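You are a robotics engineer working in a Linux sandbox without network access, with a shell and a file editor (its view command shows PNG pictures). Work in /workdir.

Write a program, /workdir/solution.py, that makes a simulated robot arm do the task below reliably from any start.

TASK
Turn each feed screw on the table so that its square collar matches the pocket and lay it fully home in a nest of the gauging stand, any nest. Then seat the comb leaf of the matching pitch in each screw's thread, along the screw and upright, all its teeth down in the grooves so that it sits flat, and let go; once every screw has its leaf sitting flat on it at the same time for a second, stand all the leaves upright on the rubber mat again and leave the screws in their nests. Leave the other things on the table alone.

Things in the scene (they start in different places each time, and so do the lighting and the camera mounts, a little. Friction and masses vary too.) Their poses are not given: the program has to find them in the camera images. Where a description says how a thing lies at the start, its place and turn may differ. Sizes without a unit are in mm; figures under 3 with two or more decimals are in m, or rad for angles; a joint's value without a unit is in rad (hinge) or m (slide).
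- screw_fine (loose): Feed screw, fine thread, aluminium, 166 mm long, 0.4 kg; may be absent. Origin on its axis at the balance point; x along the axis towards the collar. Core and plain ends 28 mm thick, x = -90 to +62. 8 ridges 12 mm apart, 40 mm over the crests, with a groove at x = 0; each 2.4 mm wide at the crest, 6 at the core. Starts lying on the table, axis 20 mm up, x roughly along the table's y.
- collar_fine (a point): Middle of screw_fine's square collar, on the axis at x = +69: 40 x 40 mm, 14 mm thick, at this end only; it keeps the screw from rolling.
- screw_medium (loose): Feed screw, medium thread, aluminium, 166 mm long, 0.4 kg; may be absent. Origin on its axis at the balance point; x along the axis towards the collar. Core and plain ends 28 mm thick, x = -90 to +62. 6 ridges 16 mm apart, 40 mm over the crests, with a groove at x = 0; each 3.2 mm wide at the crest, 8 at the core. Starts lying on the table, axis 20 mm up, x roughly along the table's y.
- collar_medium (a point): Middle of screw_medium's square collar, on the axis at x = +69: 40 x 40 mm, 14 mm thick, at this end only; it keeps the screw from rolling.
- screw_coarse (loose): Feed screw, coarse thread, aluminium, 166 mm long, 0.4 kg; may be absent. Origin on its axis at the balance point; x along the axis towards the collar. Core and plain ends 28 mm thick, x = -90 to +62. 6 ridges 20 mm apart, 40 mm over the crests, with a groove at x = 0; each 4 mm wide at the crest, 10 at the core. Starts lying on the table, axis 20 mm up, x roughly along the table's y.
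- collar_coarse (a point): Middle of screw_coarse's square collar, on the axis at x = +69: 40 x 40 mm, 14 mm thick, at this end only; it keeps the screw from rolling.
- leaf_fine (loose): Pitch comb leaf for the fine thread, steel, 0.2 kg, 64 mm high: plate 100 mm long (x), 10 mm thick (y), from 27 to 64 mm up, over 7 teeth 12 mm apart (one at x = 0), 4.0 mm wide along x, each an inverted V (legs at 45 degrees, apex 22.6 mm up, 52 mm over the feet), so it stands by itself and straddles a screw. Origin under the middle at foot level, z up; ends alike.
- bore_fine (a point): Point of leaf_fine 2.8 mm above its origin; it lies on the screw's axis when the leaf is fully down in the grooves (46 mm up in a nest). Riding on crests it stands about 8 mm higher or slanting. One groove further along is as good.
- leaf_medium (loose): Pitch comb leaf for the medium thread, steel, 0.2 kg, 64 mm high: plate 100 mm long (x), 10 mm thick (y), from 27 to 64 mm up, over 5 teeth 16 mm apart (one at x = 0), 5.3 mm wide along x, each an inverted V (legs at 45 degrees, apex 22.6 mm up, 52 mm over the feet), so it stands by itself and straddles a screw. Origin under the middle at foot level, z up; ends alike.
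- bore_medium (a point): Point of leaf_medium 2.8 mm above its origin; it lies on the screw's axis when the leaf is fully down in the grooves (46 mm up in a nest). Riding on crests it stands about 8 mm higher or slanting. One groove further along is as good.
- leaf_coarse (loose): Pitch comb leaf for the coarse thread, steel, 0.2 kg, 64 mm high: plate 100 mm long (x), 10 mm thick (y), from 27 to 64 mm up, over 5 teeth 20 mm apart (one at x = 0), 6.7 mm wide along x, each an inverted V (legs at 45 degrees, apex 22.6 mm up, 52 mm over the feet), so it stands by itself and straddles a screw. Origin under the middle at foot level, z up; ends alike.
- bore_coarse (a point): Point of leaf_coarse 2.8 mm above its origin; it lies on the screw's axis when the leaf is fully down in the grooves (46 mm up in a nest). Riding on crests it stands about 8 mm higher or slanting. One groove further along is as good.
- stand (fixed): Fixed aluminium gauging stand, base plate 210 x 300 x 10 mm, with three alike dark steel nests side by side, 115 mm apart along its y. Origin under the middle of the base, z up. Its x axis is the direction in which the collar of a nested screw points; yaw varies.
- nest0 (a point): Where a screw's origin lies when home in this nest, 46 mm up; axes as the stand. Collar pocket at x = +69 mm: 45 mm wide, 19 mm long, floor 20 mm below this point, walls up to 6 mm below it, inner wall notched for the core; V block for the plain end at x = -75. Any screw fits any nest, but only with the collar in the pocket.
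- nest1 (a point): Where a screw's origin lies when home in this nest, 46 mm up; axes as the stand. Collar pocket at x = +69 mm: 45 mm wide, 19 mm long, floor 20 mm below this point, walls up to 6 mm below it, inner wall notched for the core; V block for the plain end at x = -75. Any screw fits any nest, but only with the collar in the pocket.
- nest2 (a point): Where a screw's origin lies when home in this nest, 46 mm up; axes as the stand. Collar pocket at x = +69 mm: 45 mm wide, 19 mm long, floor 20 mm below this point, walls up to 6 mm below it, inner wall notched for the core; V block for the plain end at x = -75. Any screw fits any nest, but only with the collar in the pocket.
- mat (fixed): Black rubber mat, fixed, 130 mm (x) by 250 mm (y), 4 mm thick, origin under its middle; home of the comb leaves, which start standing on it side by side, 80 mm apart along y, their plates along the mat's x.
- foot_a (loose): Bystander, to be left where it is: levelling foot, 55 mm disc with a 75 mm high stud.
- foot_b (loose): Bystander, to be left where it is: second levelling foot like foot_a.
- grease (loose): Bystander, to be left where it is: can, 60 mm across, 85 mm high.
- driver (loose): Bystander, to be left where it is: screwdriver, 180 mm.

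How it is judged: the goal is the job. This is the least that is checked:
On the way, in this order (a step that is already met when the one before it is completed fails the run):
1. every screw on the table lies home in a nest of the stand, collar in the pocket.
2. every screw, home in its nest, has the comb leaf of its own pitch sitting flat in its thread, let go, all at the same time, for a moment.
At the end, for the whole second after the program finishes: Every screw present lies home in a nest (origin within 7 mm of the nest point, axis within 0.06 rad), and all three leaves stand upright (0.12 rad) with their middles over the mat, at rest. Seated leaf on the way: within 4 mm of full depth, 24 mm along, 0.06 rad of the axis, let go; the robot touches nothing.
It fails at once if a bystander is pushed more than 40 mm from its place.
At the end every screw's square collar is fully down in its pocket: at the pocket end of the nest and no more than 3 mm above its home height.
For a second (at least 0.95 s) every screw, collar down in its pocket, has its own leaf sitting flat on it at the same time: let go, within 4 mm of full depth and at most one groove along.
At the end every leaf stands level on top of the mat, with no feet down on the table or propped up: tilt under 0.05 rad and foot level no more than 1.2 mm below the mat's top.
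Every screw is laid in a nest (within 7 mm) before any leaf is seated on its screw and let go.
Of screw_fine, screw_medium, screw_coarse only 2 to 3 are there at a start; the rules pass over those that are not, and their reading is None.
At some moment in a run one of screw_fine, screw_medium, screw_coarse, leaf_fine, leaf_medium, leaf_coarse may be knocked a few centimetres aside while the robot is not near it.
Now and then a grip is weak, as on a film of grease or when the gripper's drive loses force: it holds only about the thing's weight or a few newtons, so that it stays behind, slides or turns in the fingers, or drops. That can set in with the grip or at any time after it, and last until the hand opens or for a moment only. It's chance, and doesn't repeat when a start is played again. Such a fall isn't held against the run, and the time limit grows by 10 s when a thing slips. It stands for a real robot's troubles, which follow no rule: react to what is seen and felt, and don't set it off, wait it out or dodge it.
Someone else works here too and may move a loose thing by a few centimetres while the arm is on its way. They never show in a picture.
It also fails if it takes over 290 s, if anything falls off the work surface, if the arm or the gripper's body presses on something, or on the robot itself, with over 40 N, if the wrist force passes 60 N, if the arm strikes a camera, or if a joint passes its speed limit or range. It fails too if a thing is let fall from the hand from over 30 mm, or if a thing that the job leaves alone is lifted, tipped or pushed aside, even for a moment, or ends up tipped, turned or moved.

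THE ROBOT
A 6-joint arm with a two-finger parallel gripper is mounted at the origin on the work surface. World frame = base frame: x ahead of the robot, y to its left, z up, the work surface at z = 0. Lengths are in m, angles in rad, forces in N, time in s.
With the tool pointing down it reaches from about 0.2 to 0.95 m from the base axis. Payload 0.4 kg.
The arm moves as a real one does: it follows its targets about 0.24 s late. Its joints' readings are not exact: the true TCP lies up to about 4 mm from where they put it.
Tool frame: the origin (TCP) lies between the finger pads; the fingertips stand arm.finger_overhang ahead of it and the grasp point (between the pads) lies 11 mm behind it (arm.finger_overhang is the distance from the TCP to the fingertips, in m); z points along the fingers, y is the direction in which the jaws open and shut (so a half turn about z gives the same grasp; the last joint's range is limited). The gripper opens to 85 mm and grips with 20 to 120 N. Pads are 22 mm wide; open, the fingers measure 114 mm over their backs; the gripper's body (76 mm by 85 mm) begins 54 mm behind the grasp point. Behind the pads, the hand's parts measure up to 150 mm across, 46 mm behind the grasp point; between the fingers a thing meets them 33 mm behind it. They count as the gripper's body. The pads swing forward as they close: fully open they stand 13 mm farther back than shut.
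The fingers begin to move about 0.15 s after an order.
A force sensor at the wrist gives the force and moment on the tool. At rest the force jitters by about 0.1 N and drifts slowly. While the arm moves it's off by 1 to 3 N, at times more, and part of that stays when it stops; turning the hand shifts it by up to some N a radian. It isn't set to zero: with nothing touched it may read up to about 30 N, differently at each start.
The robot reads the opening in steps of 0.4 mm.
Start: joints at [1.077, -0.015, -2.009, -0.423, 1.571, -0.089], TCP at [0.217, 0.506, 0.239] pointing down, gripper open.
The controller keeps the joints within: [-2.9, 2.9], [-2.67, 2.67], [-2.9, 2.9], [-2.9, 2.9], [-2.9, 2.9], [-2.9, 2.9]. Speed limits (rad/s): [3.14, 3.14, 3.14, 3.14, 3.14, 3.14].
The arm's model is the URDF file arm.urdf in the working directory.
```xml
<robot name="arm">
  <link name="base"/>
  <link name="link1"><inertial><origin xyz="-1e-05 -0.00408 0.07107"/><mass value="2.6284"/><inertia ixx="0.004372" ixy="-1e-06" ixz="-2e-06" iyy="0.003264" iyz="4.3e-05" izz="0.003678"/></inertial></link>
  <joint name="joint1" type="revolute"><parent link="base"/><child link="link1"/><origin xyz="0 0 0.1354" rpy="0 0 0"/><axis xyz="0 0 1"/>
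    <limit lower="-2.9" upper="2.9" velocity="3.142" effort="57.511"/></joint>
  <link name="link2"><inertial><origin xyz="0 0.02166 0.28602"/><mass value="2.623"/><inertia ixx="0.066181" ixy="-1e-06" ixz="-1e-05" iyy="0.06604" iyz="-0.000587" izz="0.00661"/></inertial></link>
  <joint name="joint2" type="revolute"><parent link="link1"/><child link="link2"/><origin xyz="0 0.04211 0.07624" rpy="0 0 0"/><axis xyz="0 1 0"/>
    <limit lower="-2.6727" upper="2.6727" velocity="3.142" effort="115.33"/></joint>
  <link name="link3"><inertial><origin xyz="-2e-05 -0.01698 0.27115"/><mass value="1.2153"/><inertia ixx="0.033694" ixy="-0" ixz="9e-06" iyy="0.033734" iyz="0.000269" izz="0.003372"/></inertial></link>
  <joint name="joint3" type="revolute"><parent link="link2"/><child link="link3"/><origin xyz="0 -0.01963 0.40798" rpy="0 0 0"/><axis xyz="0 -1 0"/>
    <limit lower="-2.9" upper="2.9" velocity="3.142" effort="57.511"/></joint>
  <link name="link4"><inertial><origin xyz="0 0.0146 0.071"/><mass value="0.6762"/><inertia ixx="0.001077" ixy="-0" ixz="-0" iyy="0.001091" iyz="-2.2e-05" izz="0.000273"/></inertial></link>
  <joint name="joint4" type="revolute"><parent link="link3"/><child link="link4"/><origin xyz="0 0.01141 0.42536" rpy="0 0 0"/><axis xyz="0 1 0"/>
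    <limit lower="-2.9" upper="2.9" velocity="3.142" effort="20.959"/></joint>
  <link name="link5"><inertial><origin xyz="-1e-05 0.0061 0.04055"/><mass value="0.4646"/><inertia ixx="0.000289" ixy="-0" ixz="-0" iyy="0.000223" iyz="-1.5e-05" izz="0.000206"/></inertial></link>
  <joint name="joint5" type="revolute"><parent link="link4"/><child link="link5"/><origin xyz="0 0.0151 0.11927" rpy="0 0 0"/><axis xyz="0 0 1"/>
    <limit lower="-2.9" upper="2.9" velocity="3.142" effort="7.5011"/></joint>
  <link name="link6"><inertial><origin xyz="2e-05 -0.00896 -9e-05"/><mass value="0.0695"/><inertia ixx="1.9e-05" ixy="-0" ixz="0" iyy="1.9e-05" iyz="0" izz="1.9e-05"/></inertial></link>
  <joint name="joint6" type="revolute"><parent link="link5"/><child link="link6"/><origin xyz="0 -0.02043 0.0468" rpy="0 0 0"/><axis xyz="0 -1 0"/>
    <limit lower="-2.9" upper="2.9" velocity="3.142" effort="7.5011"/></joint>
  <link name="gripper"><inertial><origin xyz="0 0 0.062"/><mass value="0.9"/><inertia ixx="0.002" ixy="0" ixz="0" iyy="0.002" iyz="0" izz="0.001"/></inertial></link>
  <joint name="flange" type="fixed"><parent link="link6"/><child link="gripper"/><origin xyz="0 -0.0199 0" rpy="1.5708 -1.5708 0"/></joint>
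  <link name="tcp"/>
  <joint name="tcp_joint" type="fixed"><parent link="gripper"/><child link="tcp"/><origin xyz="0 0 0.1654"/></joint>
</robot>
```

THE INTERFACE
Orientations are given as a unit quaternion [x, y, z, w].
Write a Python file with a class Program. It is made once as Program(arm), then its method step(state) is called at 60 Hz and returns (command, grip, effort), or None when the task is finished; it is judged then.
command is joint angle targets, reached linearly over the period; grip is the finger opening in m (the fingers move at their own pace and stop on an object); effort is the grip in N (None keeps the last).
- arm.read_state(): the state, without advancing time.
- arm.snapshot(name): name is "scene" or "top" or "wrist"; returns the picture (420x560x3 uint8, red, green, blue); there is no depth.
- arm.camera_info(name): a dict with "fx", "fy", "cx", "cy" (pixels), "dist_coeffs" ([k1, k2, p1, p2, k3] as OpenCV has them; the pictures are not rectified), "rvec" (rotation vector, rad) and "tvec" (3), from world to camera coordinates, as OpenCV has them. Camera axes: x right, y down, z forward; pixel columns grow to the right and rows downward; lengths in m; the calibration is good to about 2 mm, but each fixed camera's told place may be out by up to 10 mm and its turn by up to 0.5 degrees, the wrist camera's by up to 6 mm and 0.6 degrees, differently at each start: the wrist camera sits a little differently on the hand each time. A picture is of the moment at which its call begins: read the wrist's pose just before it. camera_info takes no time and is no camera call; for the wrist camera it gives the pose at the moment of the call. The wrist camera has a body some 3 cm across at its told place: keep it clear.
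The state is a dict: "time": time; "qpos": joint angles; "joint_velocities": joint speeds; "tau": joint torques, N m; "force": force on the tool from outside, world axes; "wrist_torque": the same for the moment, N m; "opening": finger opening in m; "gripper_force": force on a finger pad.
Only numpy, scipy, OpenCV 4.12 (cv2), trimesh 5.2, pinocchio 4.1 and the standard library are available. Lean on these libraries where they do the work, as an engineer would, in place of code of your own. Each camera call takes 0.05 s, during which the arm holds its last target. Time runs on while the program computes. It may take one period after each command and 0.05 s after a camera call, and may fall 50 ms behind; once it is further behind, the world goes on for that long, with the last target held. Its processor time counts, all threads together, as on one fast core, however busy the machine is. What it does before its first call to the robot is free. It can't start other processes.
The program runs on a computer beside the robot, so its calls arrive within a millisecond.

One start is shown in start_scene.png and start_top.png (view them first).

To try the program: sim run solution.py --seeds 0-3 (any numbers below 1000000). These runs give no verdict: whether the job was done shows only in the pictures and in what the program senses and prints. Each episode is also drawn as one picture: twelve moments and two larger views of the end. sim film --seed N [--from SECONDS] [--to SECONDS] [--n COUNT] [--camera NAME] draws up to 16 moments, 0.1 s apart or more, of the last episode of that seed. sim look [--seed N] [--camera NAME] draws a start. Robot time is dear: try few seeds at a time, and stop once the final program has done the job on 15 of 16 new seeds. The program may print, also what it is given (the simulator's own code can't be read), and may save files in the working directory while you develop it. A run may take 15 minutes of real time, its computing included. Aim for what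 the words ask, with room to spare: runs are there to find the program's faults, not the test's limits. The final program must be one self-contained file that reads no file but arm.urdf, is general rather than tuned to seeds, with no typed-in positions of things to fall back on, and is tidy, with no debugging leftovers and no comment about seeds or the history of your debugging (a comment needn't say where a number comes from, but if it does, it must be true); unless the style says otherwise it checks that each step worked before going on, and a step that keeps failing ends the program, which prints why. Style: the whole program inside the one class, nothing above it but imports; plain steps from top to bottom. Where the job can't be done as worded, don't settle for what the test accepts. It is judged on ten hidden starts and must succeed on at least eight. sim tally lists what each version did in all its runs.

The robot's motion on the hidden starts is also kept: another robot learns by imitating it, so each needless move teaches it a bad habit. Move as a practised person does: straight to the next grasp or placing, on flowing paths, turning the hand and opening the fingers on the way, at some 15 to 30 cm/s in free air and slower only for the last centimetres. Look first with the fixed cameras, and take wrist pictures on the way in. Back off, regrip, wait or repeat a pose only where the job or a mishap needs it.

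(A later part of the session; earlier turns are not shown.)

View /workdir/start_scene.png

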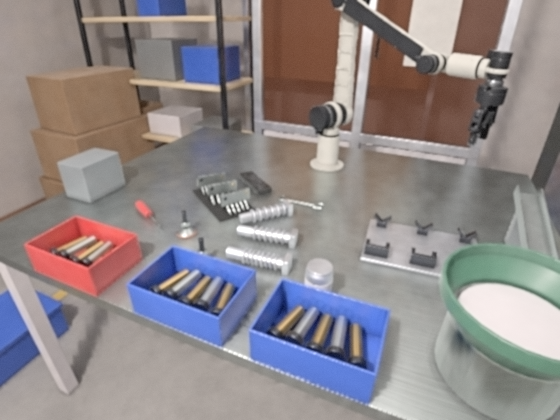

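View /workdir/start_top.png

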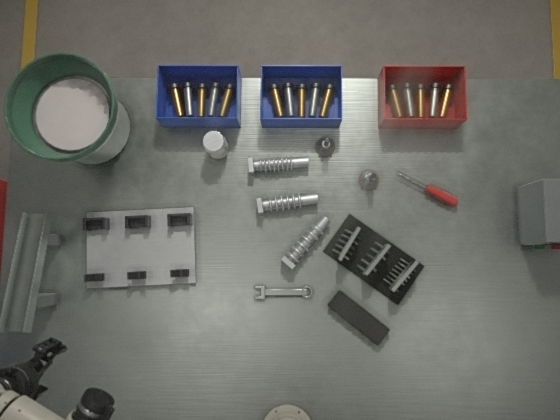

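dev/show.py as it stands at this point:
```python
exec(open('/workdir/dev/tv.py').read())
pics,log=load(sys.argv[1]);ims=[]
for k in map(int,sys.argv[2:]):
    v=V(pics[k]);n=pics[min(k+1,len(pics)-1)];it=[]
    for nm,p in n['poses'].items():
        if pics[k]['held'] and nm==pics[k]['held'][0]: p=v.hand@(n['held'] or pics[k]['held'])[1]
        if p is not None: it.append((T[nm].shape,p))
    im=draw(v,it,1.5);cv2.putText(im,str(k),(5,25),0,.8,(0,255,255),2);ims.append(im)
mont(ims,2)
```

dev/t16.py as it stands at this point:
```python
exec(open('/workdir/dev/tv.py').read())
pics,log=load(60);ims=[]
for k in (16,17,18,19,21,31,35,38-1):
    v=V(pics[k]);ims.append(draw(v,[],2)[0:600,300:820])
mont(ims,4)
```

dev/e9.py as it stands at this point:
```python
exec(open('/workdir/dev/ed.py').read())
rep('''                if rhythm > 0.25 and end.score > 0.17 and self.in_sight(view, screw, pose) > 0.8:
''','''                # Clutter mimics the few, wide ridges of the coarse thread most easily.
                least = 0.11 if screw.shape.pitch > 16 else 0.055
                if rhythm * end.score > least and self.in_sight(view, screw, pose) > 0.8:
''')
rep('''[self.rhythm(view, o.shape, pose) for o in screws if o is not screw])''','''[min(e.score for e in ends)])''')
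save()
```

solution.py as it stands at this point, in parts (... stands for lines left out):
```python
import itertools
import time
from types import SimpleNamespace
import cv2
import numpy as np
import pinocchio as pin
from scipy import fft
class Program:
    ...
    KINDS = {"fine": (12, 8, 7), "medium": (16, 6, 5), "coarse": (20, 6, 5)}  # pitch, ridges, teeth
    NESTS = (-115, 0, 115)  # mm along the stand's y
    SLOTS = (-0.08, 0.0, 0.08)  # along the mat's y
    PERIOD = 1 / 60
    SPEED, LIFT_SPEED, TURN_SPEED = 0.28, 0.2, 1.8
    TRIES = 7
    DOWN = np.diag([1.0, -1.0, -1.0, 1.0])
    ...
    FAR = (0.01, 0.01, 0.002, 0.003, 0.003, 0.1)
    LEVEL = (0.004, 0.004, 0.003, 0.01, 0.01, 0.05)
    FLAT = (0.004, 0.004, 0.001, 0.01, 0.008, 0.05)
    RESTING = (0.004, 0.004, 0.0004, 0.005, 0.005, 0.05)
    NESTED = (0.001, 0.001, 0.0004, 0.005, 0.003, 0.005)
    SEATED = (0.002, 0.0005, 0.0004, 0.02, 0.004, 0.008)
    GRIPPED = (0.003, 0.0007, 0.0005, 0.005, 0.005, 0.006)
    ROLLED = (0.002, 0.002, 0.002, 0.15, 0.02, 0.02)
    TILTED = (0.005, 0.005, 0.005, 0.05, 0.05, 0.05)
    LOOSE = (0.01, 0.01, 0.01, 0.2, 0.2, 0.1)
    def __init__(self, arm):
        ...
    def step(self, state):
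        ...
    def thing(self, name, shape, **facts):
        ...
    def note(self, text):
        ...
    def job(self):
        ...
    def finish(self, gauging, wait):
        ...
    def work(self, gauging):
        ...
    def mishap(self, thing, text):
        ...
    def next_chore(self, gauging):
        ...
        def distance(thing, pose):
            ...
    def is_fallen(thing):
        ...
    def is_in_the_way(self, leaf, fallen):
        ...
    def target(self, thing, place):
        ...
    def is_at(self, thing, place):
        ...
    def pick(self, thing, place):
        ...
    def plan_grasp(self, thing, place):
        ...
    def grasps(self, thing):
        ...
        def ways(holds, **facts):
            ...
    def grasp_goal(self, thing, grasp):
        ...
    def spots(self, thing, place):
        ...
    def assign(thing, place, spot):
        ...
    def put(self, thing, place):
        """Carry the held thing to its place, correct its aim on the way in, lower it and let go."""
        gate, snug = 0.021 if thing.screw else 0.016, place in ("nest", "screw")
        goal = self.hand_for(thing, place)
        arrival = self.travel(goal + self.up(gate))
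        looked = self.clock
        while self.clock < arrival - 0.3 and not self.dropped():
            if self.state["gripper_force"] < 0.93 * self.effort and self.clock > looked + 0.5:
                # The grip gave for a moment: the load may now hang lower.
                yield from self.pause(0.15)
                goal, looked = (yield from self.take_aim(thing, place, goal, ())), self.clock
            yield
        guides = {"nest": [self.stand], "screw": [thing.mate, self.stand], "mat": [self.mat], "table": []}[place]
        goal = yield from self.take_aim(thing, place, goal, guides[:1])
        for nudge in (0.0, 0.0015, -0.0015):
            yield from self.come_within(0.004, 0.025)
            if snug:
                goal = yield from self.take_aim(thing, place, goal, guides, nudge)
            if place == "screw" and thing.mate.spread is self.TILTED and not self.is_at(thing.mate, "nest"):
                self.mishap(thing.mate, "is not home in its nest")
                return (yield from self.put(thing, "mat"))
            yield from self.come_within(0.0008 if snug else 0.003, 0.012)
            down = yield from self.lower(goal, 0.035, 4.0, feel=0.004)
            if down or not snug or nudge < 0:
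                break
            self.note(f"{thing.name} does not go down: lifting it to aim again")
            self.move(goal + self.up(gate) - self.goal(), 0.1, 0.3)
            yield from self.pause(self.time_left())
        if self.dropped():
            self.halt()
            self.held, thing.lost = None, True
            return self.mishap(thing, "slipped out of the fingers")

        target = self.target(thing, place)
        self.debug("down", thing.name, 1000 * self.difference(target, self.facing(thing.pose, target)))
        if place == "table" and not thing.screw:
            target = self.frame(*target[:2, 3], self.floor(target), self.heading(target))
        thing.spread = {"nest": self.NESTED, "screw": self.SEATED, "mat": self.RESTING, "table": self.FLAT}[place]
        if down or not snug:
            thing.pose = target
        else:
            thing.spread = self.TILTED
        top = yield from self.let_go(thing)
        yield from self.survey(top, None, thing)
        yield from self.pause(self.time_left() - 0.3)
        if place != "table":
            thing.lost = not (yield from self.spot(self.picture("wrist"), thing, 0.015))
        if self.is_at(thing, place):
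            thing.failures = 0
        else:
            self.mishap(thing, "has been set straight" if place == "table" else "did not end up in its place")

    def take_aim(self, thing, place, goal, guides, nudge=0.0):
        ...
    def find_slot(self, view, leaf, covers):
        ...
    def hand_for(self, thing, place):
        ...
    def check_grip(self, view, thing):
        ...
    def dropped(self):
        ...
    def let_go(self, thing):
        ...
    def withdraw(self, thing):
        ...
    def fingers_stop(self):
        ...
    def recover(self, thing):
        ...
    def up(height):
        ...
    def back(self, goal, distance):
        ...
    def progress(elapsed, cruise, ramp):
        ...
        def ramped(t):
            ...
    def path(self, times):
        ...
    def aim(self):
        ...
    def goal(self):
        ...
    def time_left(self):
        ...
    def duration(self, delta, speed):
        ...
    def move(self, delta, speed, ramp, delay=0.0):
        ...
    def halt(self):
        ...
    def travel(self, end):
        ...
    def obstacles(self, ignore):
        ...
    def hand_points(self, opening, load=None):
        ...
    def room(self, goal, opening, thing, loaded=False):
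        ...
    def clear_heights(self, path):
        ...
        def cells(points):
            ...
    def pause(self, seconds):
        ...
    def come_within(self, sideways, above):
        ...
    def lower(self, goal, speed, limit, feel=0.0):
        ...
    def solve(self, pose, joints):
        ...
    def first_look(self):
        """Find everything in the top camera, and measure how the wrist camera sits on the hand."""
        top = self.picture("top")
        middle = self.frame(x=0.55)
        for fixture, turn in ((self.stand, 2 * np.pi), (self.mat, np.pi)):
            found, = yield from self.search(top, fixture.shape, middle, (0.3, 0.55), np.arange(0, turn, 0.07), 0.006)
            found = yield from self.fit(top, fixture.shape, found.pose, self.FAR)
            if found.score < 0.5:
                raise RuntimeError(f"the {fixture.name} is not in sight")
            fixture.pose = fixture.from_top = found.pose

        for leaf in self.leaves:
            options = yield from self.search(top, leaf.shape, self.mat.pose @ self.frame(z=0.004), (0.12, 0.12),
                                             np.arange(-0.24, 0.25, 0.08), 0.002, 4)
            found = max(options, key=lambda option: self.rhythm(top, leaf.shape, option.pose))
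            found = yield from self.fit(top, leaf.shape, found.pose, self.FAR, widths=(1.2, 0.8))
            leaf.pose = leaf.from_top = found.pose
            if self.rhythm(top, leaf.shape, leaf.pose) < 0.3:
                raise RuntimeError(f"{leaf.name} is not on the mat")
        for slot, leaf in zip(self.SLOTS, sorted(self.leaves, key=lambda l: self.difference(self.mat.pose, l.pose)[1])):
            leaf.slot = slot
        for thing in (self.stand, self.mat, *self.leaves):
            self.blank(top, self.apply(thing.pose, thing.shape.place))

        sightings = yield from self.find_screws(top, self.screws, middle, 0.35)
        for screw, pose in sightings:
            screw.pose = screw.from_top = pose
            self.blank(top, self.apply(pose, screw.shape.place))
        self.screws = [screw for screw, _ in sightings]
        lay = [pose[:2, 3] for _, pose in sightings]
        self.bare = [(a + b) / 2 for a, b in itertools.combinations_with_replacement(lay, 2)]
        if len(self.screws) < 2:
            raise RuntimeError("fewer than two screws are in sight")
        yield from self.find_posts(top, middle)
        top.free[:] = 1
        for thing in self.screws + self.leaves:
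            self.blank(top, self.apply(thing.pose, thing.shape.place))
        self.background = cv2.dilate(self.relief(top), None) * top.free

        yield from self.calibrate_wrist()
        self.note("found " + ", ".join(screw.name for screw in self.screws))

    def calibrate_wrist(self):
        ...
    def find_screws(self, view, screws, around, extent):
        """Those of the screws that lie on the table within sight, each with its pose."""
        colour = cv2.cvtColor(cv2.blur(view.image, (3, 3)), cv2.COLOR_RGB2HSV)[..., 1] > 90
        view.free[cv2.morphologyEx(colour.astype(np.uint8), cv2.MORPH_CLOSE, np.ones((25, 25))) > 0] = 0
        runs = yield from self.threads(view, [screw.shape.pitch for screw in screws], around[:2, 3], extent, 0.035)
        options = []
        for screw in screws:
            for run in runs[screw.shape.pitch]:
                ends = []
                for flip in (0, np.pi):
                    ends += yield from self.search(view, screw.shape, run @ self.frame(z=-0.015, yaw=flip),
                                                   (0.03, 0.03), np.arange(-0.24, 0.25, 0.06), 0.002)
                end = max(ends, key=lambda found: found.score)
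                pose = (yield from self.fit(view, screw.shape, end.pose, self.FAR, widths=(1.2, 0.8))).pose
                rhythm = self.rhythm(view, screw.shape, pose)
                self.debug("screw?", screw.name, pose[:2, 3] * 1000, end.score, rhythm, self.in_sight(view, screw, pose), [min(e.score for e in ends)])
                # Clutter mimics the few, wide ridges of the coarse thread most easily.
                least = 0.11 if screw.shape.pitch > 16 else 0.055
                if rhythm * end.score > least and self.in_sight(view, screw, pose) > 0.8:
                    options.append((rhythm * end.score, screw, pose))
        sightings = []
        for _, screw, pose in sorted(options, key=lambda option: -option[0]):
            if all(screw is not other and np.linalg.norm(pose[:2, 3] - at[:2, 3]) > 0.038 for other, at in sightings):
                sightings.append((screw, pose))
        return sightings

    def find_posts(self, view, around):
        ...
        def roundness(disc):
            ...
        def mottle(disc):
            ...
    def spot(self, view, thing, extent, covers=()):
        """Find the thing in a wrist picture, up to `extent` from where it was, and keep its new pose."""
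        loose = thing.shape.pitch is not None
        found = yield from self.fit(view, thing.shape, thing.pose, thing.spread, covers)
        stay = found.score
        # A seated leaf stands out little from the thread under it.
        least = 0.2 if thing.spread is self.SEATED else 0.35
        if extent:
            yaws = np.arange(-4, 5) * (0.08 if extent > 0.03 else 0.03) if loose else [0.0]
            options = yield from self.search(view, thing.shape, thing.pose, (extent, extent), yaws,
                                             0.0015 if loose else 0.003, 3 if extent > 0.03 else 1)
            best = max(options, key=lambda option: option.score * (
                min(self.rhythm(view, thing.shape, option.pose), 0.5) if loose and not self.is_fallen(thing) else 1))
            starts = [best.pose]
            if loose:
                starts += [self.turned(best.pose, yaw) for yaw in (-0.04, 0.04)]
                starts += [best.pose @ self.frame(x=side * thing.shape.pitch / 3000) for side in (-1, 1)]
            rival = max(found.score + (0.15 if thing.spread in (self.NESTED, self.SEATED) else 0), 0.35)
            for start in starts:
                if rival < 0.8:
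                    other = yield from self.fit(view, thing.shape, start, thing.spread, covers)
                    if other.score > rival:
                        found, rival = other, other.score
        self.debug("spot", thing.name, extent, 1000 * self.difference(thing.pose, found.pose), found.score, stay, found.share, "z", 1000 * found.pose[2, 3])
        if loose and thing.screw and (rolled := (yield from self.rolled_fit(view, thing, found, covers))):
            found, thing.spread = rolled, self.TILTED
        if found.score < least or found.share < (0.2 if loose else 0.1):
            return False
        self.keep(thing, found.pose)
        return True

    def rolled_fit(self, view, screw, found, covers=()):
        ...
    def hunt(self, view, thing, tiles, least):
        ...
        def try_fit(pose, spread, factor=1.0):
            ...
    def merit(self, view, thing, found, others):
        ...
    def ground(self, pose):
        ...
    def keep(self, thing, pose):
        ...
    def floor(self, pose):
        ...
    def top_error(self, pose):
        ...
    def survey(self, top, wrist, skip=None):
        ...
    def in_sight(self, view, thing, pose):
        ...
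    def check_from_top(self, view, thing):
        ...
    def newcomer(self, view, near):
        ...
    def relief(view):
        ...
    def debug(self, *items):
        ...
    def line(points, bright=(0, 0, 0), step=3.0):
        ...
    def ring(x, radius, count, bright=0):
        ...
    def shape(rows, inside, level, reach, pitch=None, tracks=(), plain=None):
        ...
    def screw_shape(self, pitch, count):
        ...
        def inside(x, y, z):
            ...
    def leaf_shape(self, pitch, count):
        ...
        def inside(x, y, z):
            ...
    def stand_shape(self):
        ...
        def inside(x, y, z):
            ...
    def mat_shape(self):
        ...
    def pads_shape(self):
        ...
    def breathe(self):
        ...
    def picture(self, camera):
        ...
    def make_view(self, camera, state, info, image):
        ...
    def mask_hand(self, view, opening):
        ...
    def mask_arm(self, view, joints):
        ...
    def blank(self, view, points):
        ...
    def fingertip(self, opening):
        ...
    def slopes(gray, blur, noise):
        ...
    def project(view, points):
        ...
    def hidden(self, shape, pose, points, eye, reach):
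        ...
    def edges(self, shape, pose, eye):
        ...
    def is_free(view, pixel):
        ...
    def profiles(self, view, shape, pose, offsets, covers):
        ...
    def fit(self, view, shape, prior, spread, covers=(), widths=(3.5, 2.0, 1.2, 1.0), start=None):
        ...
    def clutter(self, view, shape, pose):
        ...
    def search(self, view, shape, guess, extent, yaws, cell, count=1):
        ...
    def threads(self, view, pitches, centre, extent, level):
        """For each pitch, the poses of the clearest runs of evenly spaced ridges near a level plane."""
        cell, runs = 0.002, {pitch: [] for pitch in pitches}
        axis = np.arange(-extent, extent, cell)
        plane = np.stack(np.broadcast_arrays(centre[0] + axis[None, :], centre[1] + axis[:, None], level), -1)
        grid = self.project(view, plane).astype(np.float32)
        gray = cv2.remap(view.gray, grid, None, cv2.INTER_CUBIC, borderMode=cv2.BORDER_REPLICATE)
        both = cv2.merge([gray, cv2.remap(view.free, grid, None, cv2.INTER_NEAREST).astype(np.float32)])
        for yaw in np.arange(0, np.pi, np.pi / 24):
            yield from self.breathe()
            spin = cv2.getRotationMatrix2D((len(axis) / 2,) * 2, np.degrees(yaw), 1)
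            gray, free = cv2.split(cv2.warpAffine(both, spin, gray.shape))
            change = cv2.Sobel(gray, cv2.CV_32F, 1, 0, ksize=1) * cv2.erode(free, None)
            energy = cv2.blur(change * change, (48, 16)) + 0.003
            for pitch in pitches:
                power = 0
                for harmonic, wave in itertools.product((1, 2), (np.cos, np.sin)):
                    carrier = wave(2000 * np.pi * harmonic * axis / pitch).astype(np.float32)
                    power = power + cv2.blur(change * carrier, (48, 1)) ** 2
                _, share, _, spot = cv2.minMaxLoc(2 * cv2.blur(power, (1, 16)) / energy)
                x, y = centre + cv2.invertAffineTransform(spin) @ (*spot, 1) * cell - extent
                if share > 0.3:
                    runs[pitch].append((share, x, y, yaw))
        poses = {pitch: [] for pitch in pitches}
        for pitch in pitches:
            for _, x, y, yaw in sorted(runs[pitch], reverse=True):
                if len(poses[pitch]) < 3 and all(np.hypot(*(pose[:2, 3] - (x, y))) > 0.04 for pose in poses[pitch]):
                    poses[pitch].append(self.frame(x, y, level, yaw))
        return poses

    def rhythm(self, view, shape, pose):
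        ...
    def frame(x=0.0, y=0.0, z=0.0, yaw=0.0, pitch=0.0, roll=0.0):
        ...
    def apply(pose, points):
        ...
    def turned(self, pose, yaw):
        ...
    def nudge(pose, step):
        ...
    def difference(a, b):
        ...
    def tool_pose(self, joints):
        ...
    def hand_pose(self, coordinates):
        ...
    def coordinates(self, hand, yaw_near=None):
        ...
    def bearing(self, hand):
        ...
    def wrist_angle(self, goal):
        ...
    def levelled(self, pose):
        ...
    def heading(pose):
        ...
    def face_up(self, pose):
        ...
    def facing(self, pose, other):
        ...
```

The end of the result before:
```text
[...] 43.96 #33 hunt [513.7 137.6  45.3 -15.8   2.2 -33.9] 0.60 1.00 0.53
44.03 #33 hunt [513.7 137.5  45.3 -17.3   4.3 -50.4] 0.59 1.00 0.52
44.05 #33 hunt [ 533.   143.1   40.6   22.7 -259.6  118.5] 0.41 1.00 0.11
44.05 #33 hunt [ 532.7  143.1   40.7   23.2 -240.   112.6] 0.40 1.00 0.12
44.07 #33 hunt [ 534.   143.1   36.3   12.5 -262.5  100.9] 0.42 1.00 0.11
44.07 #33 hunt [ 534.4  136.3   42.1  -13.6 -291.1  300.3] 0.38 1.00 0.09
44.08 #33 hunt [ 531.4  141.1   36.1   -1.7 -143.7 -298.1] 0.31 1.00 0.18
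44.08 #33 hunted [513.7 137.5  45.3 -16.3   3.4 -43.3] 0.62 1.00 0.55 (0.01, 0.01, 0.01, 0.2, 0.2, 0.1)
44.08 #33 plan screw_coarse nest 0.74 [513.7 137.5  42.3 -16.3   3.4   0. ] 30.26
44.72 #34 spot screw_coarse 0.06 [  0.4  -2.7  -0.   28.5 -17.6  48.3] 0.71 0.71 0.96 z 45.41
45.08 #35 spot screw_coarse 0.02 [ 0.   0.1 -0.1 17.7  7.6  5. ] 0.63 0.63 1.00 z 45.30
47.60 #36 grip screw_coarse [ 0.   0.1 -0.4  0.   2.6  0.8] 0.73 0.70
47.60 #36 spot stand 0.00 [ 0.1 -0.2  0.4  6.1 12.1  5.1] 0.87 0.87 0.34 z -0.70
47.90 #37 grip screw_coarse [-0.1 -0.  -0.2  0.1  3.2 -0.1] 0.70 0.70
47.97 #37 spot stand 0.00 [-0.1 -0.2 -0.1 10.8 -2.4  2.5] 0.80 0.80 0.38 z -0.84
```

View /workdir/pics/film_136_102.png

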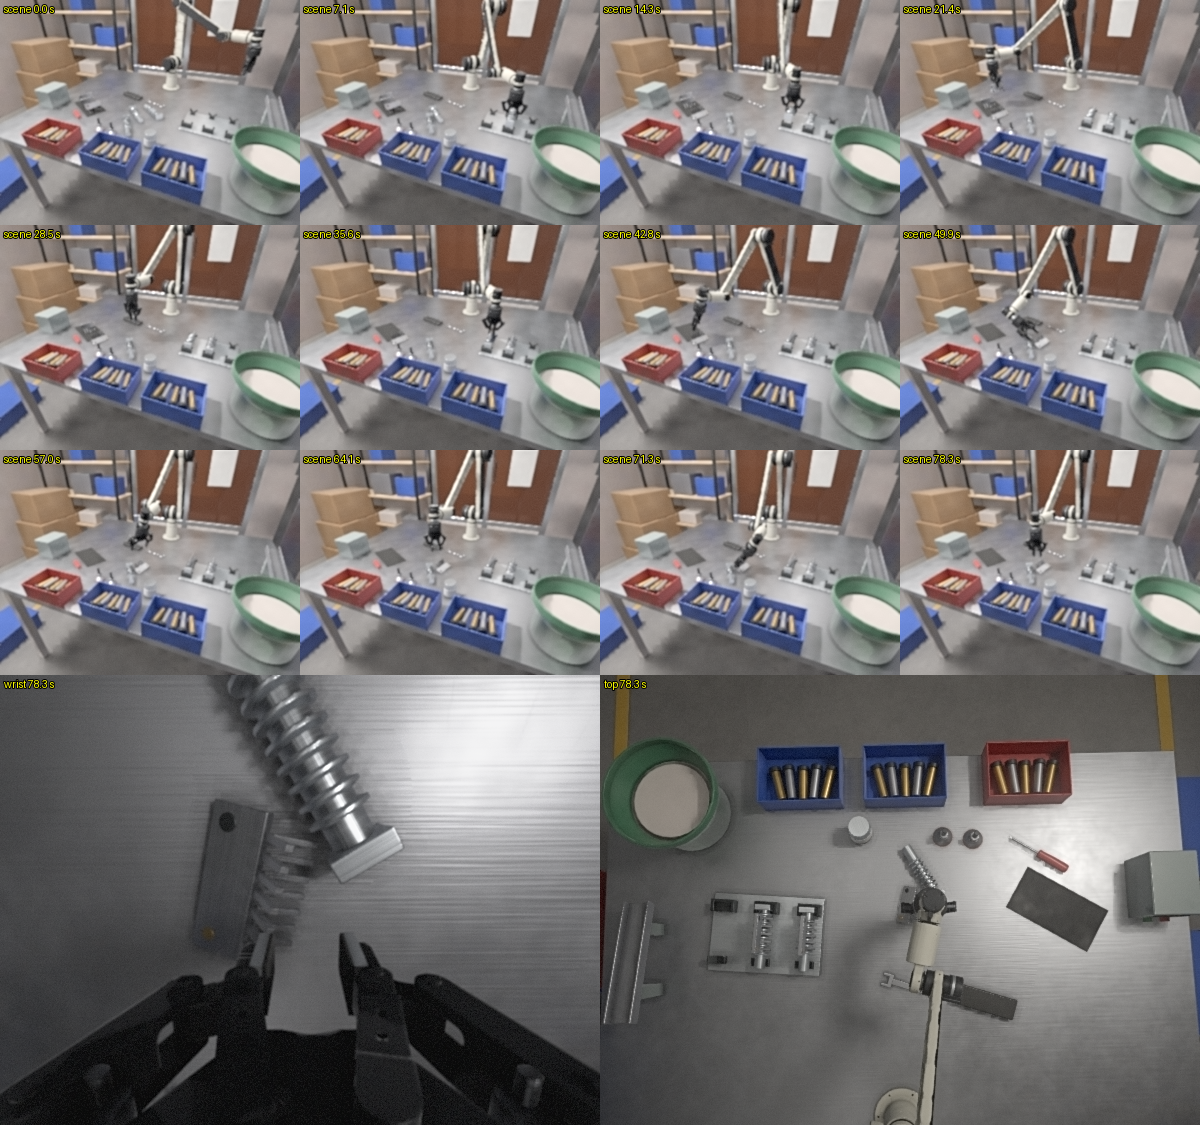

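```bash
cd /workdir && cat > dev/t18.py <<'E'
exec(open('/workdir/dev/tv.py').read())
pics,log=load(102);p=pics[0]
L=[];P.debug=lambda *a:L.append(a)
v=V(p);s=run(P.find_screws(v,P.screws,P.frame(x=.55),.35))
runs=run(P.threads(v,[12,16,20],np.array([.55,0]),.35,.035))
for k,r in runs.items(): print(k,[pr(x).round() for x in r])
ims=[]
it=[(a.shape,b) for a,b in s]
sc=T['screw_fine'];ends=[]
for flip in (0,np.pi): ends+=run(P.search(v,sc.shape,runs[12][0]@P.frame(z=-.015,yaw=flip),(.03,.03),np.arange(-.24,.25,.06),.002))
e=max(ends,key=lambda f:f.score);f=run(P.fit(v,sc.shape,e.pose,P.FAR,widths=(1.2,.8)));it.append((sc.shape,f.pose));print(pr(f.pose),f.score,pr(e.pose))
for i in ([],it): ims.append(draw(v,i,6)[850:1650,1450:2200])
mont(ims,2)
E
python3 dev/t18.py
```

View /workdir/pics/a.png

```text
12 [array([673., -86.,  35.,   0.,  -0., 524.]), array([ 598., -357.,   35.,    0.,   -0., 3011.])]
16 [array([547., -91.,  35.,   0.,  -0., 785.]), array([ 550.,  338.,   35.,    0.,   -0., 1571.])]
20 [array([482.,  20.,  35.,   0.,  -0., 916.]), array([ 591.,  -84.,   35.,    0.,   -0., 2749.]), array([ 386.,  307.,   35.,    0.,   -0., 2094.])]
[  661.63   -69.4     20.      -0.06    -0.01 -2498.64] 0.3670890609589208 [  665.43   -73.78    20.       0.       0.   -2557.99]
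```

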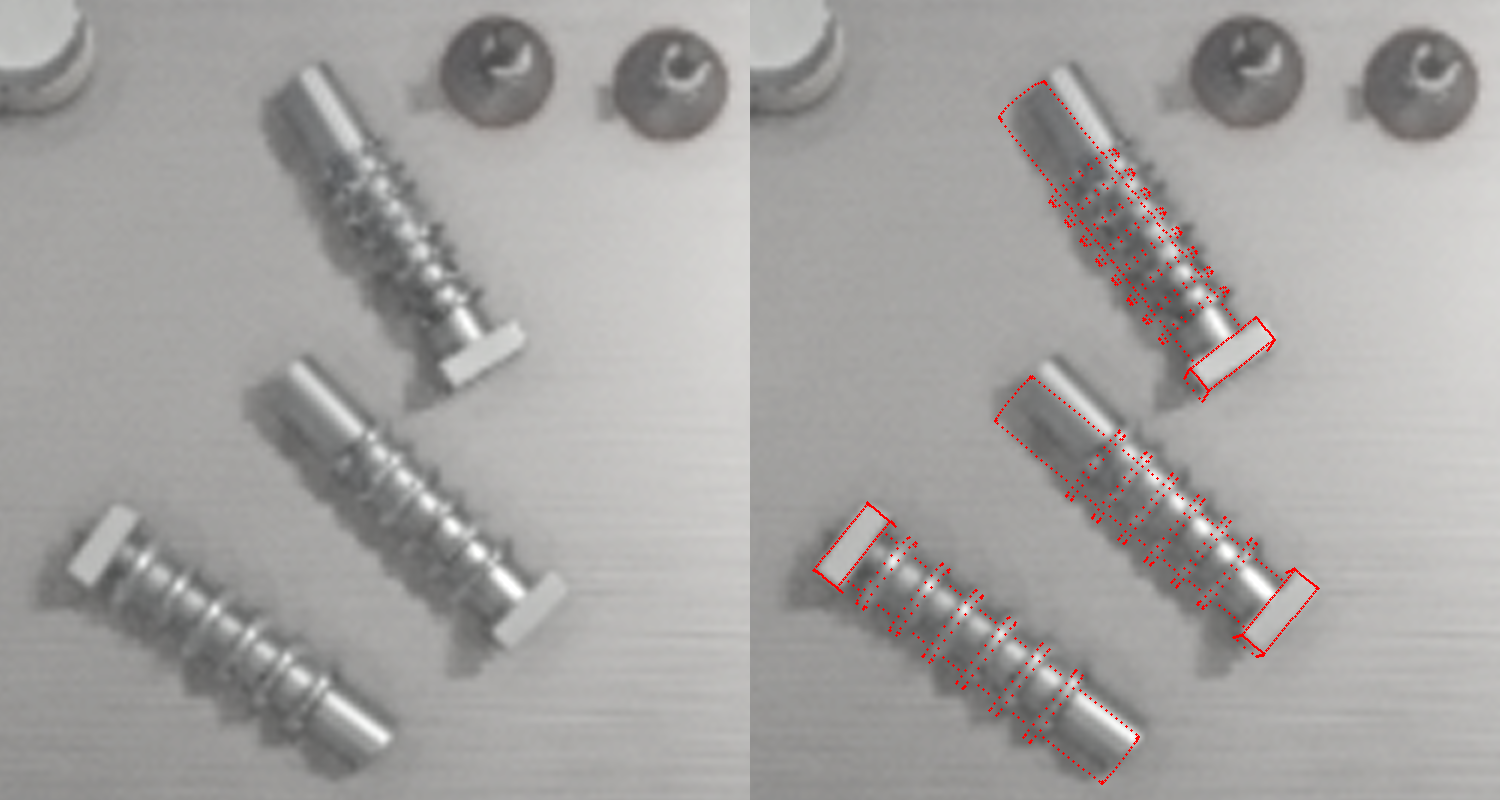

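```bash
cd /workdir && cat > dev/t19.py <<'E'
exec(open('/workdir/dev/tv.py').read())
src=open('solution.py').read().replace("poses[pitch].append(self.frame(x, y, level, yaw))","poses[pitch].append(self.frame(x, y, level, yaw));SH[round(x,6),round(y,6),pitch]=_").replace("share > 0.3:\n                    runs","share > 0.22:\n                    runs")
src=src.replace('''                self.debug("screw?"''','''                R.append((screw.shape.pitch,pose[:2,3]*1000,SH[round(run[0,3],6),round(run[1,3],6),screw.shape.pitch],end.score,rhythm,self.rhythm(view,screw.shape,end.pose),self.rhythm(view,screw.shape,run@self.frame(z=-.015)),max(self.rhythm(view,screw.shape,pose@self.frame(x=.069)@self.frame(yaw=a)@self.frame(x=-.069)) for a in np.arange(-.15,.16,.05)),self.in_sight(view,screw,pose)))
                self.debug("screw?"''')
SH={};R=[];exec(src);out={}
D=[(f[8:11],pickle.load(open(f,'rb'))) for f in sorted(glob.glob('data/cap*'))]
for s in (100,101,102):
    p=load(s)[0];D.append((str(s),dict(state=p[0]['state'],top=p[0]['image'],top_i=p[0]['info'],wrist=p[1]['image'],wrist_i=p[1]['info'])))
for n,d in D:
    P=Program(SimpleNamespace(finger_overhang=.008,read_state=lambda:d['state'],camera_info=lambda n:d[n+'_i'],snapshot=lambda n:d[n]))
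    P.state=d['state'];P.deadline=1e9;P.note=lambda t:0;R.clear()
    run(P.first_look());out[n]=(list(R),[(s.shape.pitch,s.from_top[:2,3]*1000) for s in P.screws])
pickle.dump(out,open('data/feat.pkl','wb'))
E
python3 dev/t19.py; cat > dev/t20.py <<'E'
import pickle,numpy as np
np.set_printoptions(precision=2,suppress=True,linewidth=200)
o=pickle.load(open('data/feat.pkl','rb'));o['102'][1].append((12,np.array([661.6,-69.4])))
for pitch in (12,16,20):
  t=[];f=[]
  for n,(R,S) in o.items():
    for r in R:
        if r[0]!=pitch: continue
        d=min(np.linalg.norm(r[1]-s[1]) for s in S);mine=[s for s in S if s[0]==pitch]
        if mine and np.linalg.norm(r[1]-mine[0][1])<1: t.append((n,np.array(r[2:])))
        elif d>38 and r[-1]>.8: f.append((n,np.array(r[2:]),round(d)))
  print(pitch,len(t),len(f),'share end rhy rhy_s rhy_run rhy_max')
  print('T min',np.min([x[1] for x in t],0));print('F max',np.max([x[1] for x in f],0))
  k=lambda x:x[1][0]*x[1][1]*x[1][5]
  for x in sorted(t,key=k)[:5]: print('  T',*x,'%.3f'%k(x))
  for x in sorted(f,key=k)[-5:]: print('  F',*x,'%.3f'%k(x))
E
python3 dev/t20.py
```

```text
12 89 44 share end rhy rhy_s rhy_run rhy_max
T min [0.22 0.2  0.26 0.42 0.33 0.53 1.  ]
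F max [0.43 0.16 0.34 0.35 0.37 0.36 1.  ]
  T 070 [0.22 0.27 0.44 0.47 0.35 0.59 1.  ] 0.035
  T 097 [0.22 0.25 0.6  0.56 0.33 0.65 1.  ] 0.036
  T 068 [0.29 0.26 0.59 0.59 0.39 0.59 1.  ] 0.045
  T 042 [0.22 0.39 0.51 0.49 0.35 0.53 1.  ] 0.046
  T 075 [0.43 0.2  0.49 0.52 0.55 0.53 1.  ] 0.046
  F 086 [0.38 0.06 0.31 0.31 0.29 0.31 1.  ] 332 0.007
  F 097 [0.39 0.08 0.24 0.24 0.25 0.25 1.  ] 235 0.008
  F 032 [0.43 0.08 0.2  0.18 0.27 0.22 1.  ] 298 0.008
  F 081 [0.23 0.16 0.21 0.22 0.28 0.22 1.  ] 100 0.008
  F 009 [0.39 0.08 0.25 0.25 0.25 0.26 1.  ] 357 0.009
16 88 136 share end rhy rhy_s rhy_run rhy_max
T min [0.25 0.16 0.37 0.52 0.33 0.56 1.  ]
F max [0.5  0.18 0.33 0.34 0.5  0.46 1.  ]
  T 033 [0.25 0.17 0.62 0.63 0.33 0.65 1.  ] 0.028
  T 075 [0.52 0.16 0.42 0.52 0.6  0.56 1.  ] 0.048
  T 102 [0.59 0.23 0.37 0.63 0.68 0.67 1.  ] 0.089
  T 098 [0.5  0.32 0.58 0.6  0.58 0.61 1.  ] 0.095
  T 052 [0.56 0.32 0.58 0.57 0.63 0.58 1.  ] 0.104
  F 021 [0.45 0.11 0.25 0.24 0.35 0.28 0.89] 199 0.014
  F 085 [0.45 0.18 0.15 0.15 0.37 0.17 1.  ] 206 0.014
  F 027 [0.29 0.16 0.28 0.27 0.36 0.32 1.  ] 142 0.015
  F 068 [0.25 0.14 0.33 0.27 0.42 0.46 0.85] 74 0.016
  F 063 [0.43 0.13 0.3  0.3  0.43 0.34 0.86] 388 0.019
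20 83 156 share end rhy rhy_s rhy_run rhy_max
T min [0.54 0.25 0.45 0.51 0.59 0.55 1.  ]
F max [0.5  0.25 0.5  0.54 0.72 0.56 1.  ]
  T 098 [0.67 0.25 0.61 0.64 0.71 0.67 1.  ] 0.110
  T 052 [0.56 0.34 0.6  0.62 0.59 0.62 1.  ] 0.119
  T 015 [0.68 0.26 0.62 0.62 0.7  0.69 1.  ] 0.124
  T 084 [0.62 0.36 0.56 0.56 0.62 0.57 1.  ] 0.129
  T 025 [0.62 0.29 0.69 0.65 0.71 0.71 1.  ] 0.129
  F 009 [0.38 0.17 0.33 0.33 0.43 0.34 1.  ] 70 0.022
  F 080 [0.42 0.12 0.38 0.42 0.72 0.48 1.  ] 216 0.024
  F 033 [0.31 0.17 0.5  0.54 0.35 0.5  1.  ] 39 0.027
  F 058 [0.39 0.22 0.35 0.35 0.48 0.37 0.95] 138 0.032
  F 016 [0.36 0.17 0.48 0.39 0.47 0.56 1.  ] 104 0.034
```

```bash
cd /workdir && python3 dev/show.py 101 11 31 33 35 && grep 'spot stand' data/run101.txt | cut -c1-150; python3 - <<'E'
import pickle,numpy as np
pics,log=pickle.load(open('/workdir/data/run102.pkl','rb'))
F=np.array([l[0]['force'] for l in log]);t=np.array([l[0]['time'] for l in log]);d=np.linalg.norm(F-F[0],axis=1)
print(np.unique(t[d>20].round(1)))
E
```

View /workdir/pics/a.png

```text
6.63 #4 spot stand 0.03 [-0.3  4.8  0.1  4.  -6.2  3.5] 0.83 0.83 0.58 z -0.32
7.12 #5 spot stand 0.00 [ 0.1 -0.  -0.5 -3.2 -1.1 -0.3] 0.83 0.83 0.58 z -0.86
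13.88 #10 spot stand 0.00 [-0.8 -1.2  1.   0.5  0.7  7.5] 0.81 0.81 0.35 z 0.17
14.30 #11 spot stand 0.00 [ 0.3  1.1 -0.6  2.5 -4.5 -6.4] 0.75 0.75 0.37 z -0.45
21.90 #17 spot stand 0.00 [ 0.3  0.2 -1.  -5.4 -8.3 -4.5] 0.74 0.74 0.71 z -1.48
31.12 #23 spot stand 0.00 [ 0.1 -0.1  0.3 -1.5 -4.8 -0.6] 0.69 0.69 0.52 z -1.13
47.60 #36 spot stand 0.00 [ 0.1 -0.2  0.4  6.1 12.1  5.1] 0.87 0.87 0.34 z -0.70
47.97 #37 spot stand 0.00 [-0.1 -0.2 -0.1 10.8 -2.4  2.5] 0.80 0.80 0.38 z -0.84
[48.2 48.3 48.4 48.5 48.6 48.7 48.8 48.9 49.  49.1 49.2 49.3 49.4 49.5
 49.6 49.7 59.3 62.1 62.2 74.4 74.5 74.6 74.7]
```

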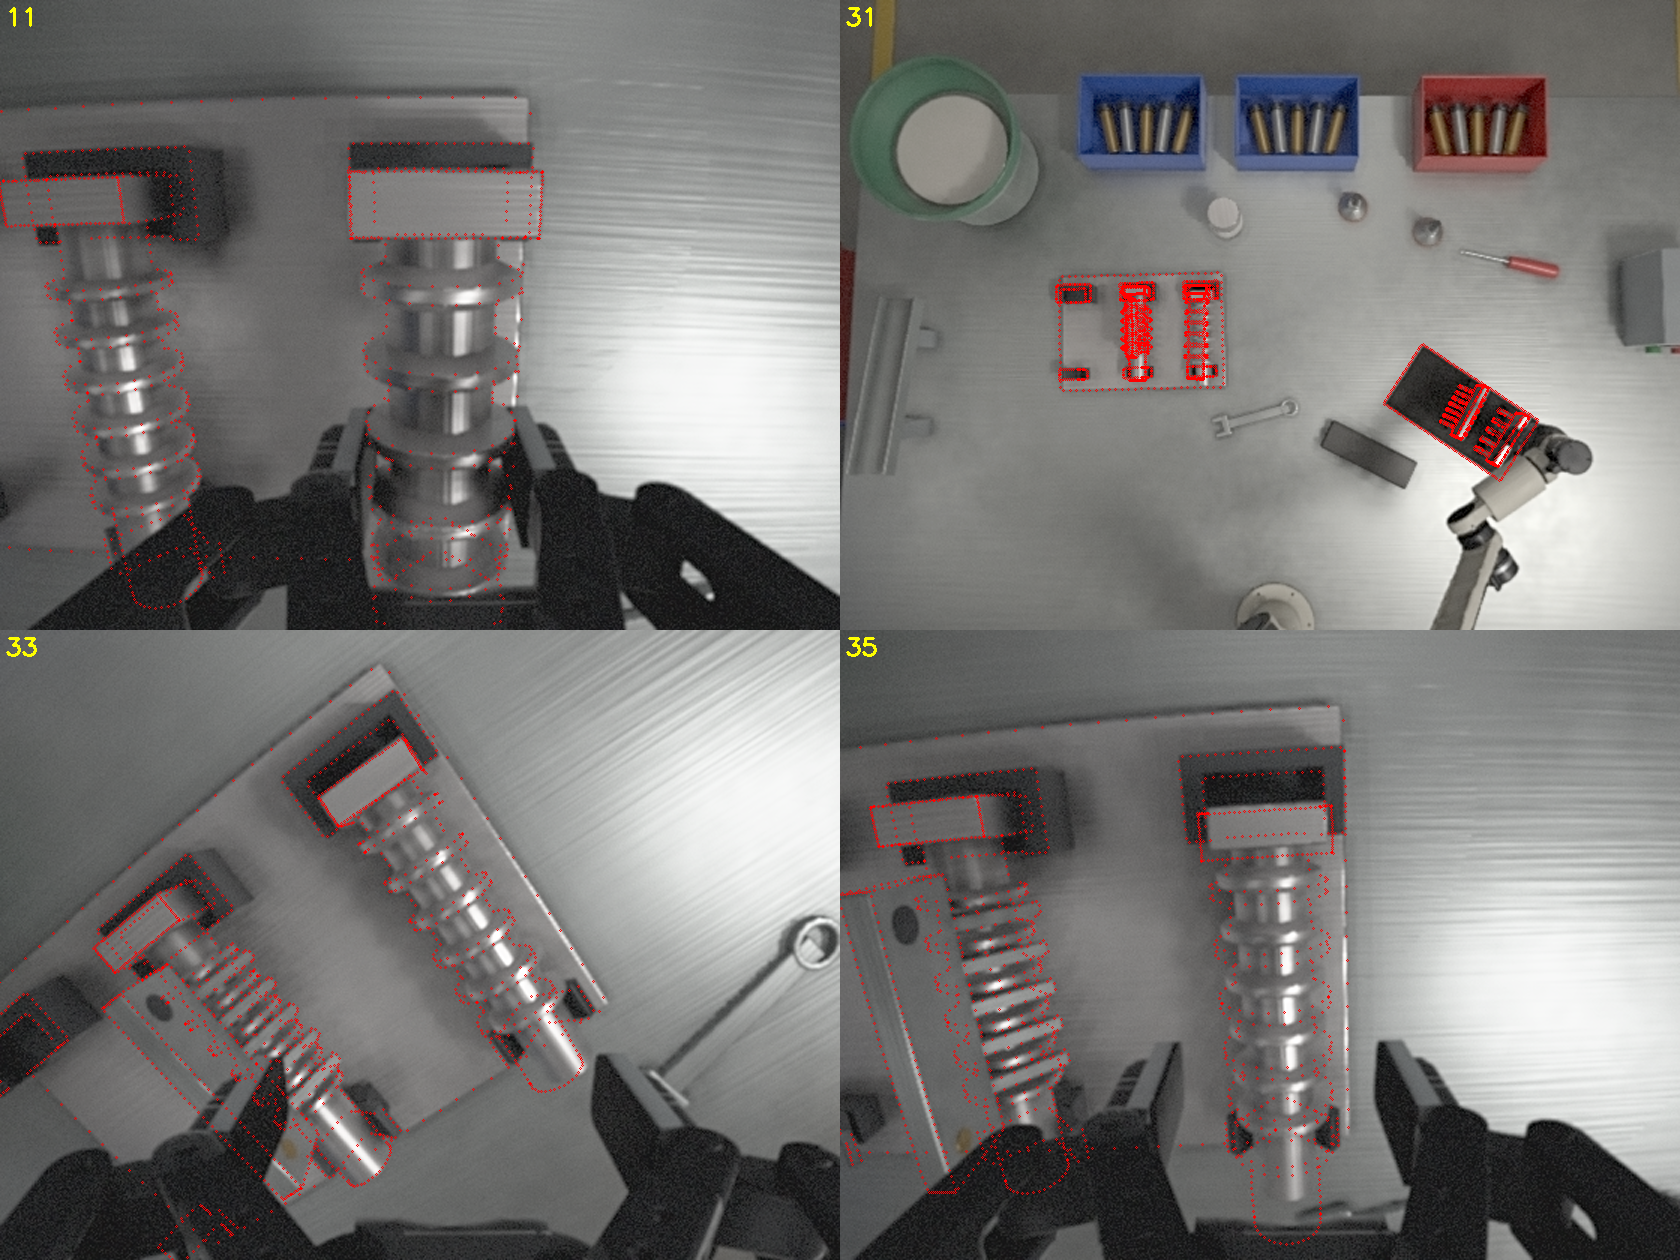

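```bash
cd /workdir && cat > dev/e12.py <<'E'
exec(open('/workdir/dev/ed.py').read())
fn('find_screws','''
    def find_screws(self, view, around, extent):
        """The screws that lie on the table, each with its pose."""
        colour = cv2.cvtColor(cv2.blur(view.image, (3, 3)), cv2.COLOR_RGB2HSV)[..., 1] > 90
        view.free[cv2.morphologyEx(colour.astype(np.uint8), cv2.MORPH_CLOSE, np.ones((25, 25))) > 0] = 0
        pitches = [screw.shape.pitch for screw in self.screws]
        runs = yield from self.threads(view, pitches, around[:2, 3], extent, 0.035)
        options = []
        for screw in self.screws:
            for clearness, run in runs[screw.shape.pitch]:
                ends = []
                for flip in (0, np.pi):
                    ends += yield from self.search(view, screw.shape, run @ self.frame(z=-0.015, yaw=flip),
                                                   (0.03, 0.03), np.arange(-0.24, 0.25, 0.06), 0.002)
                end = max(ends, key=lambda found: found.score)
                pose = (yield from self.fit(view, screw.shape, end.pose, self.FAR, widths=(1.2, 0.8))).pose
                # A shadow can draw the plain end aside, so the ridges are sought on lines through the collar.
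                swings = (self.frame(x=0.069, yaw=yaw) @ self.frame(x=-0.069) for yaw in np.arange(-3, 4) * 0.05)
                evidence = clearness * end.score * max(self.rhythm(view, screw.shape, pose @ swing) for swing in swings)
                self.debug("screw?", screw.name, pose[:2, 3] * 1000, evidence, self.in_sight(view, screw, pose))
                if evidence > self.FAINTEST[screw.shape.pitch] and self.in_sight(view, screw, pose) > 0.8:
                    options.append((evidence / self.FAINTEST[screw.shape.pitch], screw, pose))
        sightings = []
        for _, screw, pose in sorted(options, key=lambda option: -option[0]):
            if all(screw is not other and np.linalg.norm(pose[:2, 3] - at[:2, 3]) > 0.038 for other, at in sightings):
                sightings.append((screw, pose))
        return sightings
''')
rep("self.find_screws(top, self.screws, middle, 0.35)","self.find_screws(top, middle, 0.35)")
rep('''    NESTS = ''','''    FAINTEST = {12: 0.018, 16: 0.028, 20: 0.06}  # least evidence of a screw; clutter mimics wide pitches best
    NESTS = ''')
rep('''the poses of the clearest runs''','''the clearness and pose of the clearest runs''')
rep("if share > 0.3:","if share > 0.25:")
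rep('''            for _, x, y, yaw in sorted(runs[pitch], reverse=True):
                if len(poses[pitch]) < 3 and all(np.hypot(*(pose[:2, 3] - (x, y))) > 0.04 for pose in poses[pitch]):
                    poses[pitch].append(self.frame(x, y, level, yaw))
''','''            for share, x, y, yaw in sorted(runs[pitch], reverse=True):
                if len(poses[pitch]) < 3 and all(np.hypot(*(at[:2, 3] - (x, y))) > 0.04 for _, at in poses[pitch]):
                    poses[pitch].append((share, self.frame(x, y, level, yaw)))
''')
rep('''        found = yield from self.fit(view, thing.shape, thing.pose, thing.spread, covers)
        stay''','''        prior = thing.pose if loose else self.levelled(thing.pose)
        found = yield from self.fit(view, thing.shape, prior, thing.spread, covers)
        stay''')
rep('''        if place == "table" and not thing.screw:
''','''        if place == "table" and not down:
            self.bare = [xy for xy in self.bare if np.linalg.norm(xy - target[:2, 3]) > 0.03] or self.bare
        if place == "table" and not thing.screw:
''')
save()
E
python3 dev/e12.py; cat > dev/t21.py <<'E'
exec(open('/workdir/dev/tv.py').read())
o=pickle.load(open('data/feat.pkl','rb'));o['102'][1].append((12,np.array([661.6,-69.4])))
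D=[(f[8:11],pickle.load(open(f,'rb'))) for f in sorted(glob.glob('data/cap*'))]
for s in (100,101,102):
    p=load(s)[0];D.append((str(s),dict(state=p[0]['state'],top=p[0]['image'],top_i=p[0]['info'],wrist=p[1]['image'],wrist_i=p[1]['info'])))
for n,d in D:
    P=Program(SimpleNamespace(finger_overhang=.008,read_state=lambda:d['state'],camera_info=lambda n:d[n+'_i'],snapshot=lambda n:d[n]))
    P.state=d['state'];P.deadline=1e9;P.note=lambda t:0
    run(P.first_look());a=sorted((s.shape.pitch,*(s.from_top[:2,3]*1000)) for s in P.screws);b=sorted((p,*x) for p,x in o[n][1])
    if len(a)!=len(b) or np.abs(np.array(a)-b).max()>6: print(n,np.array(a),np.array(b))
E
python3 dev/t21.py
```

```text
068 [[  12.    538.03   27.31]
 [  16.    459.66 -140.27]
 [  20.    684.3    47.65]] [[  12.    534.43   36.27]
 [  16.    459.66 -140.27]
 [  20.    684.3    47.65]]
```

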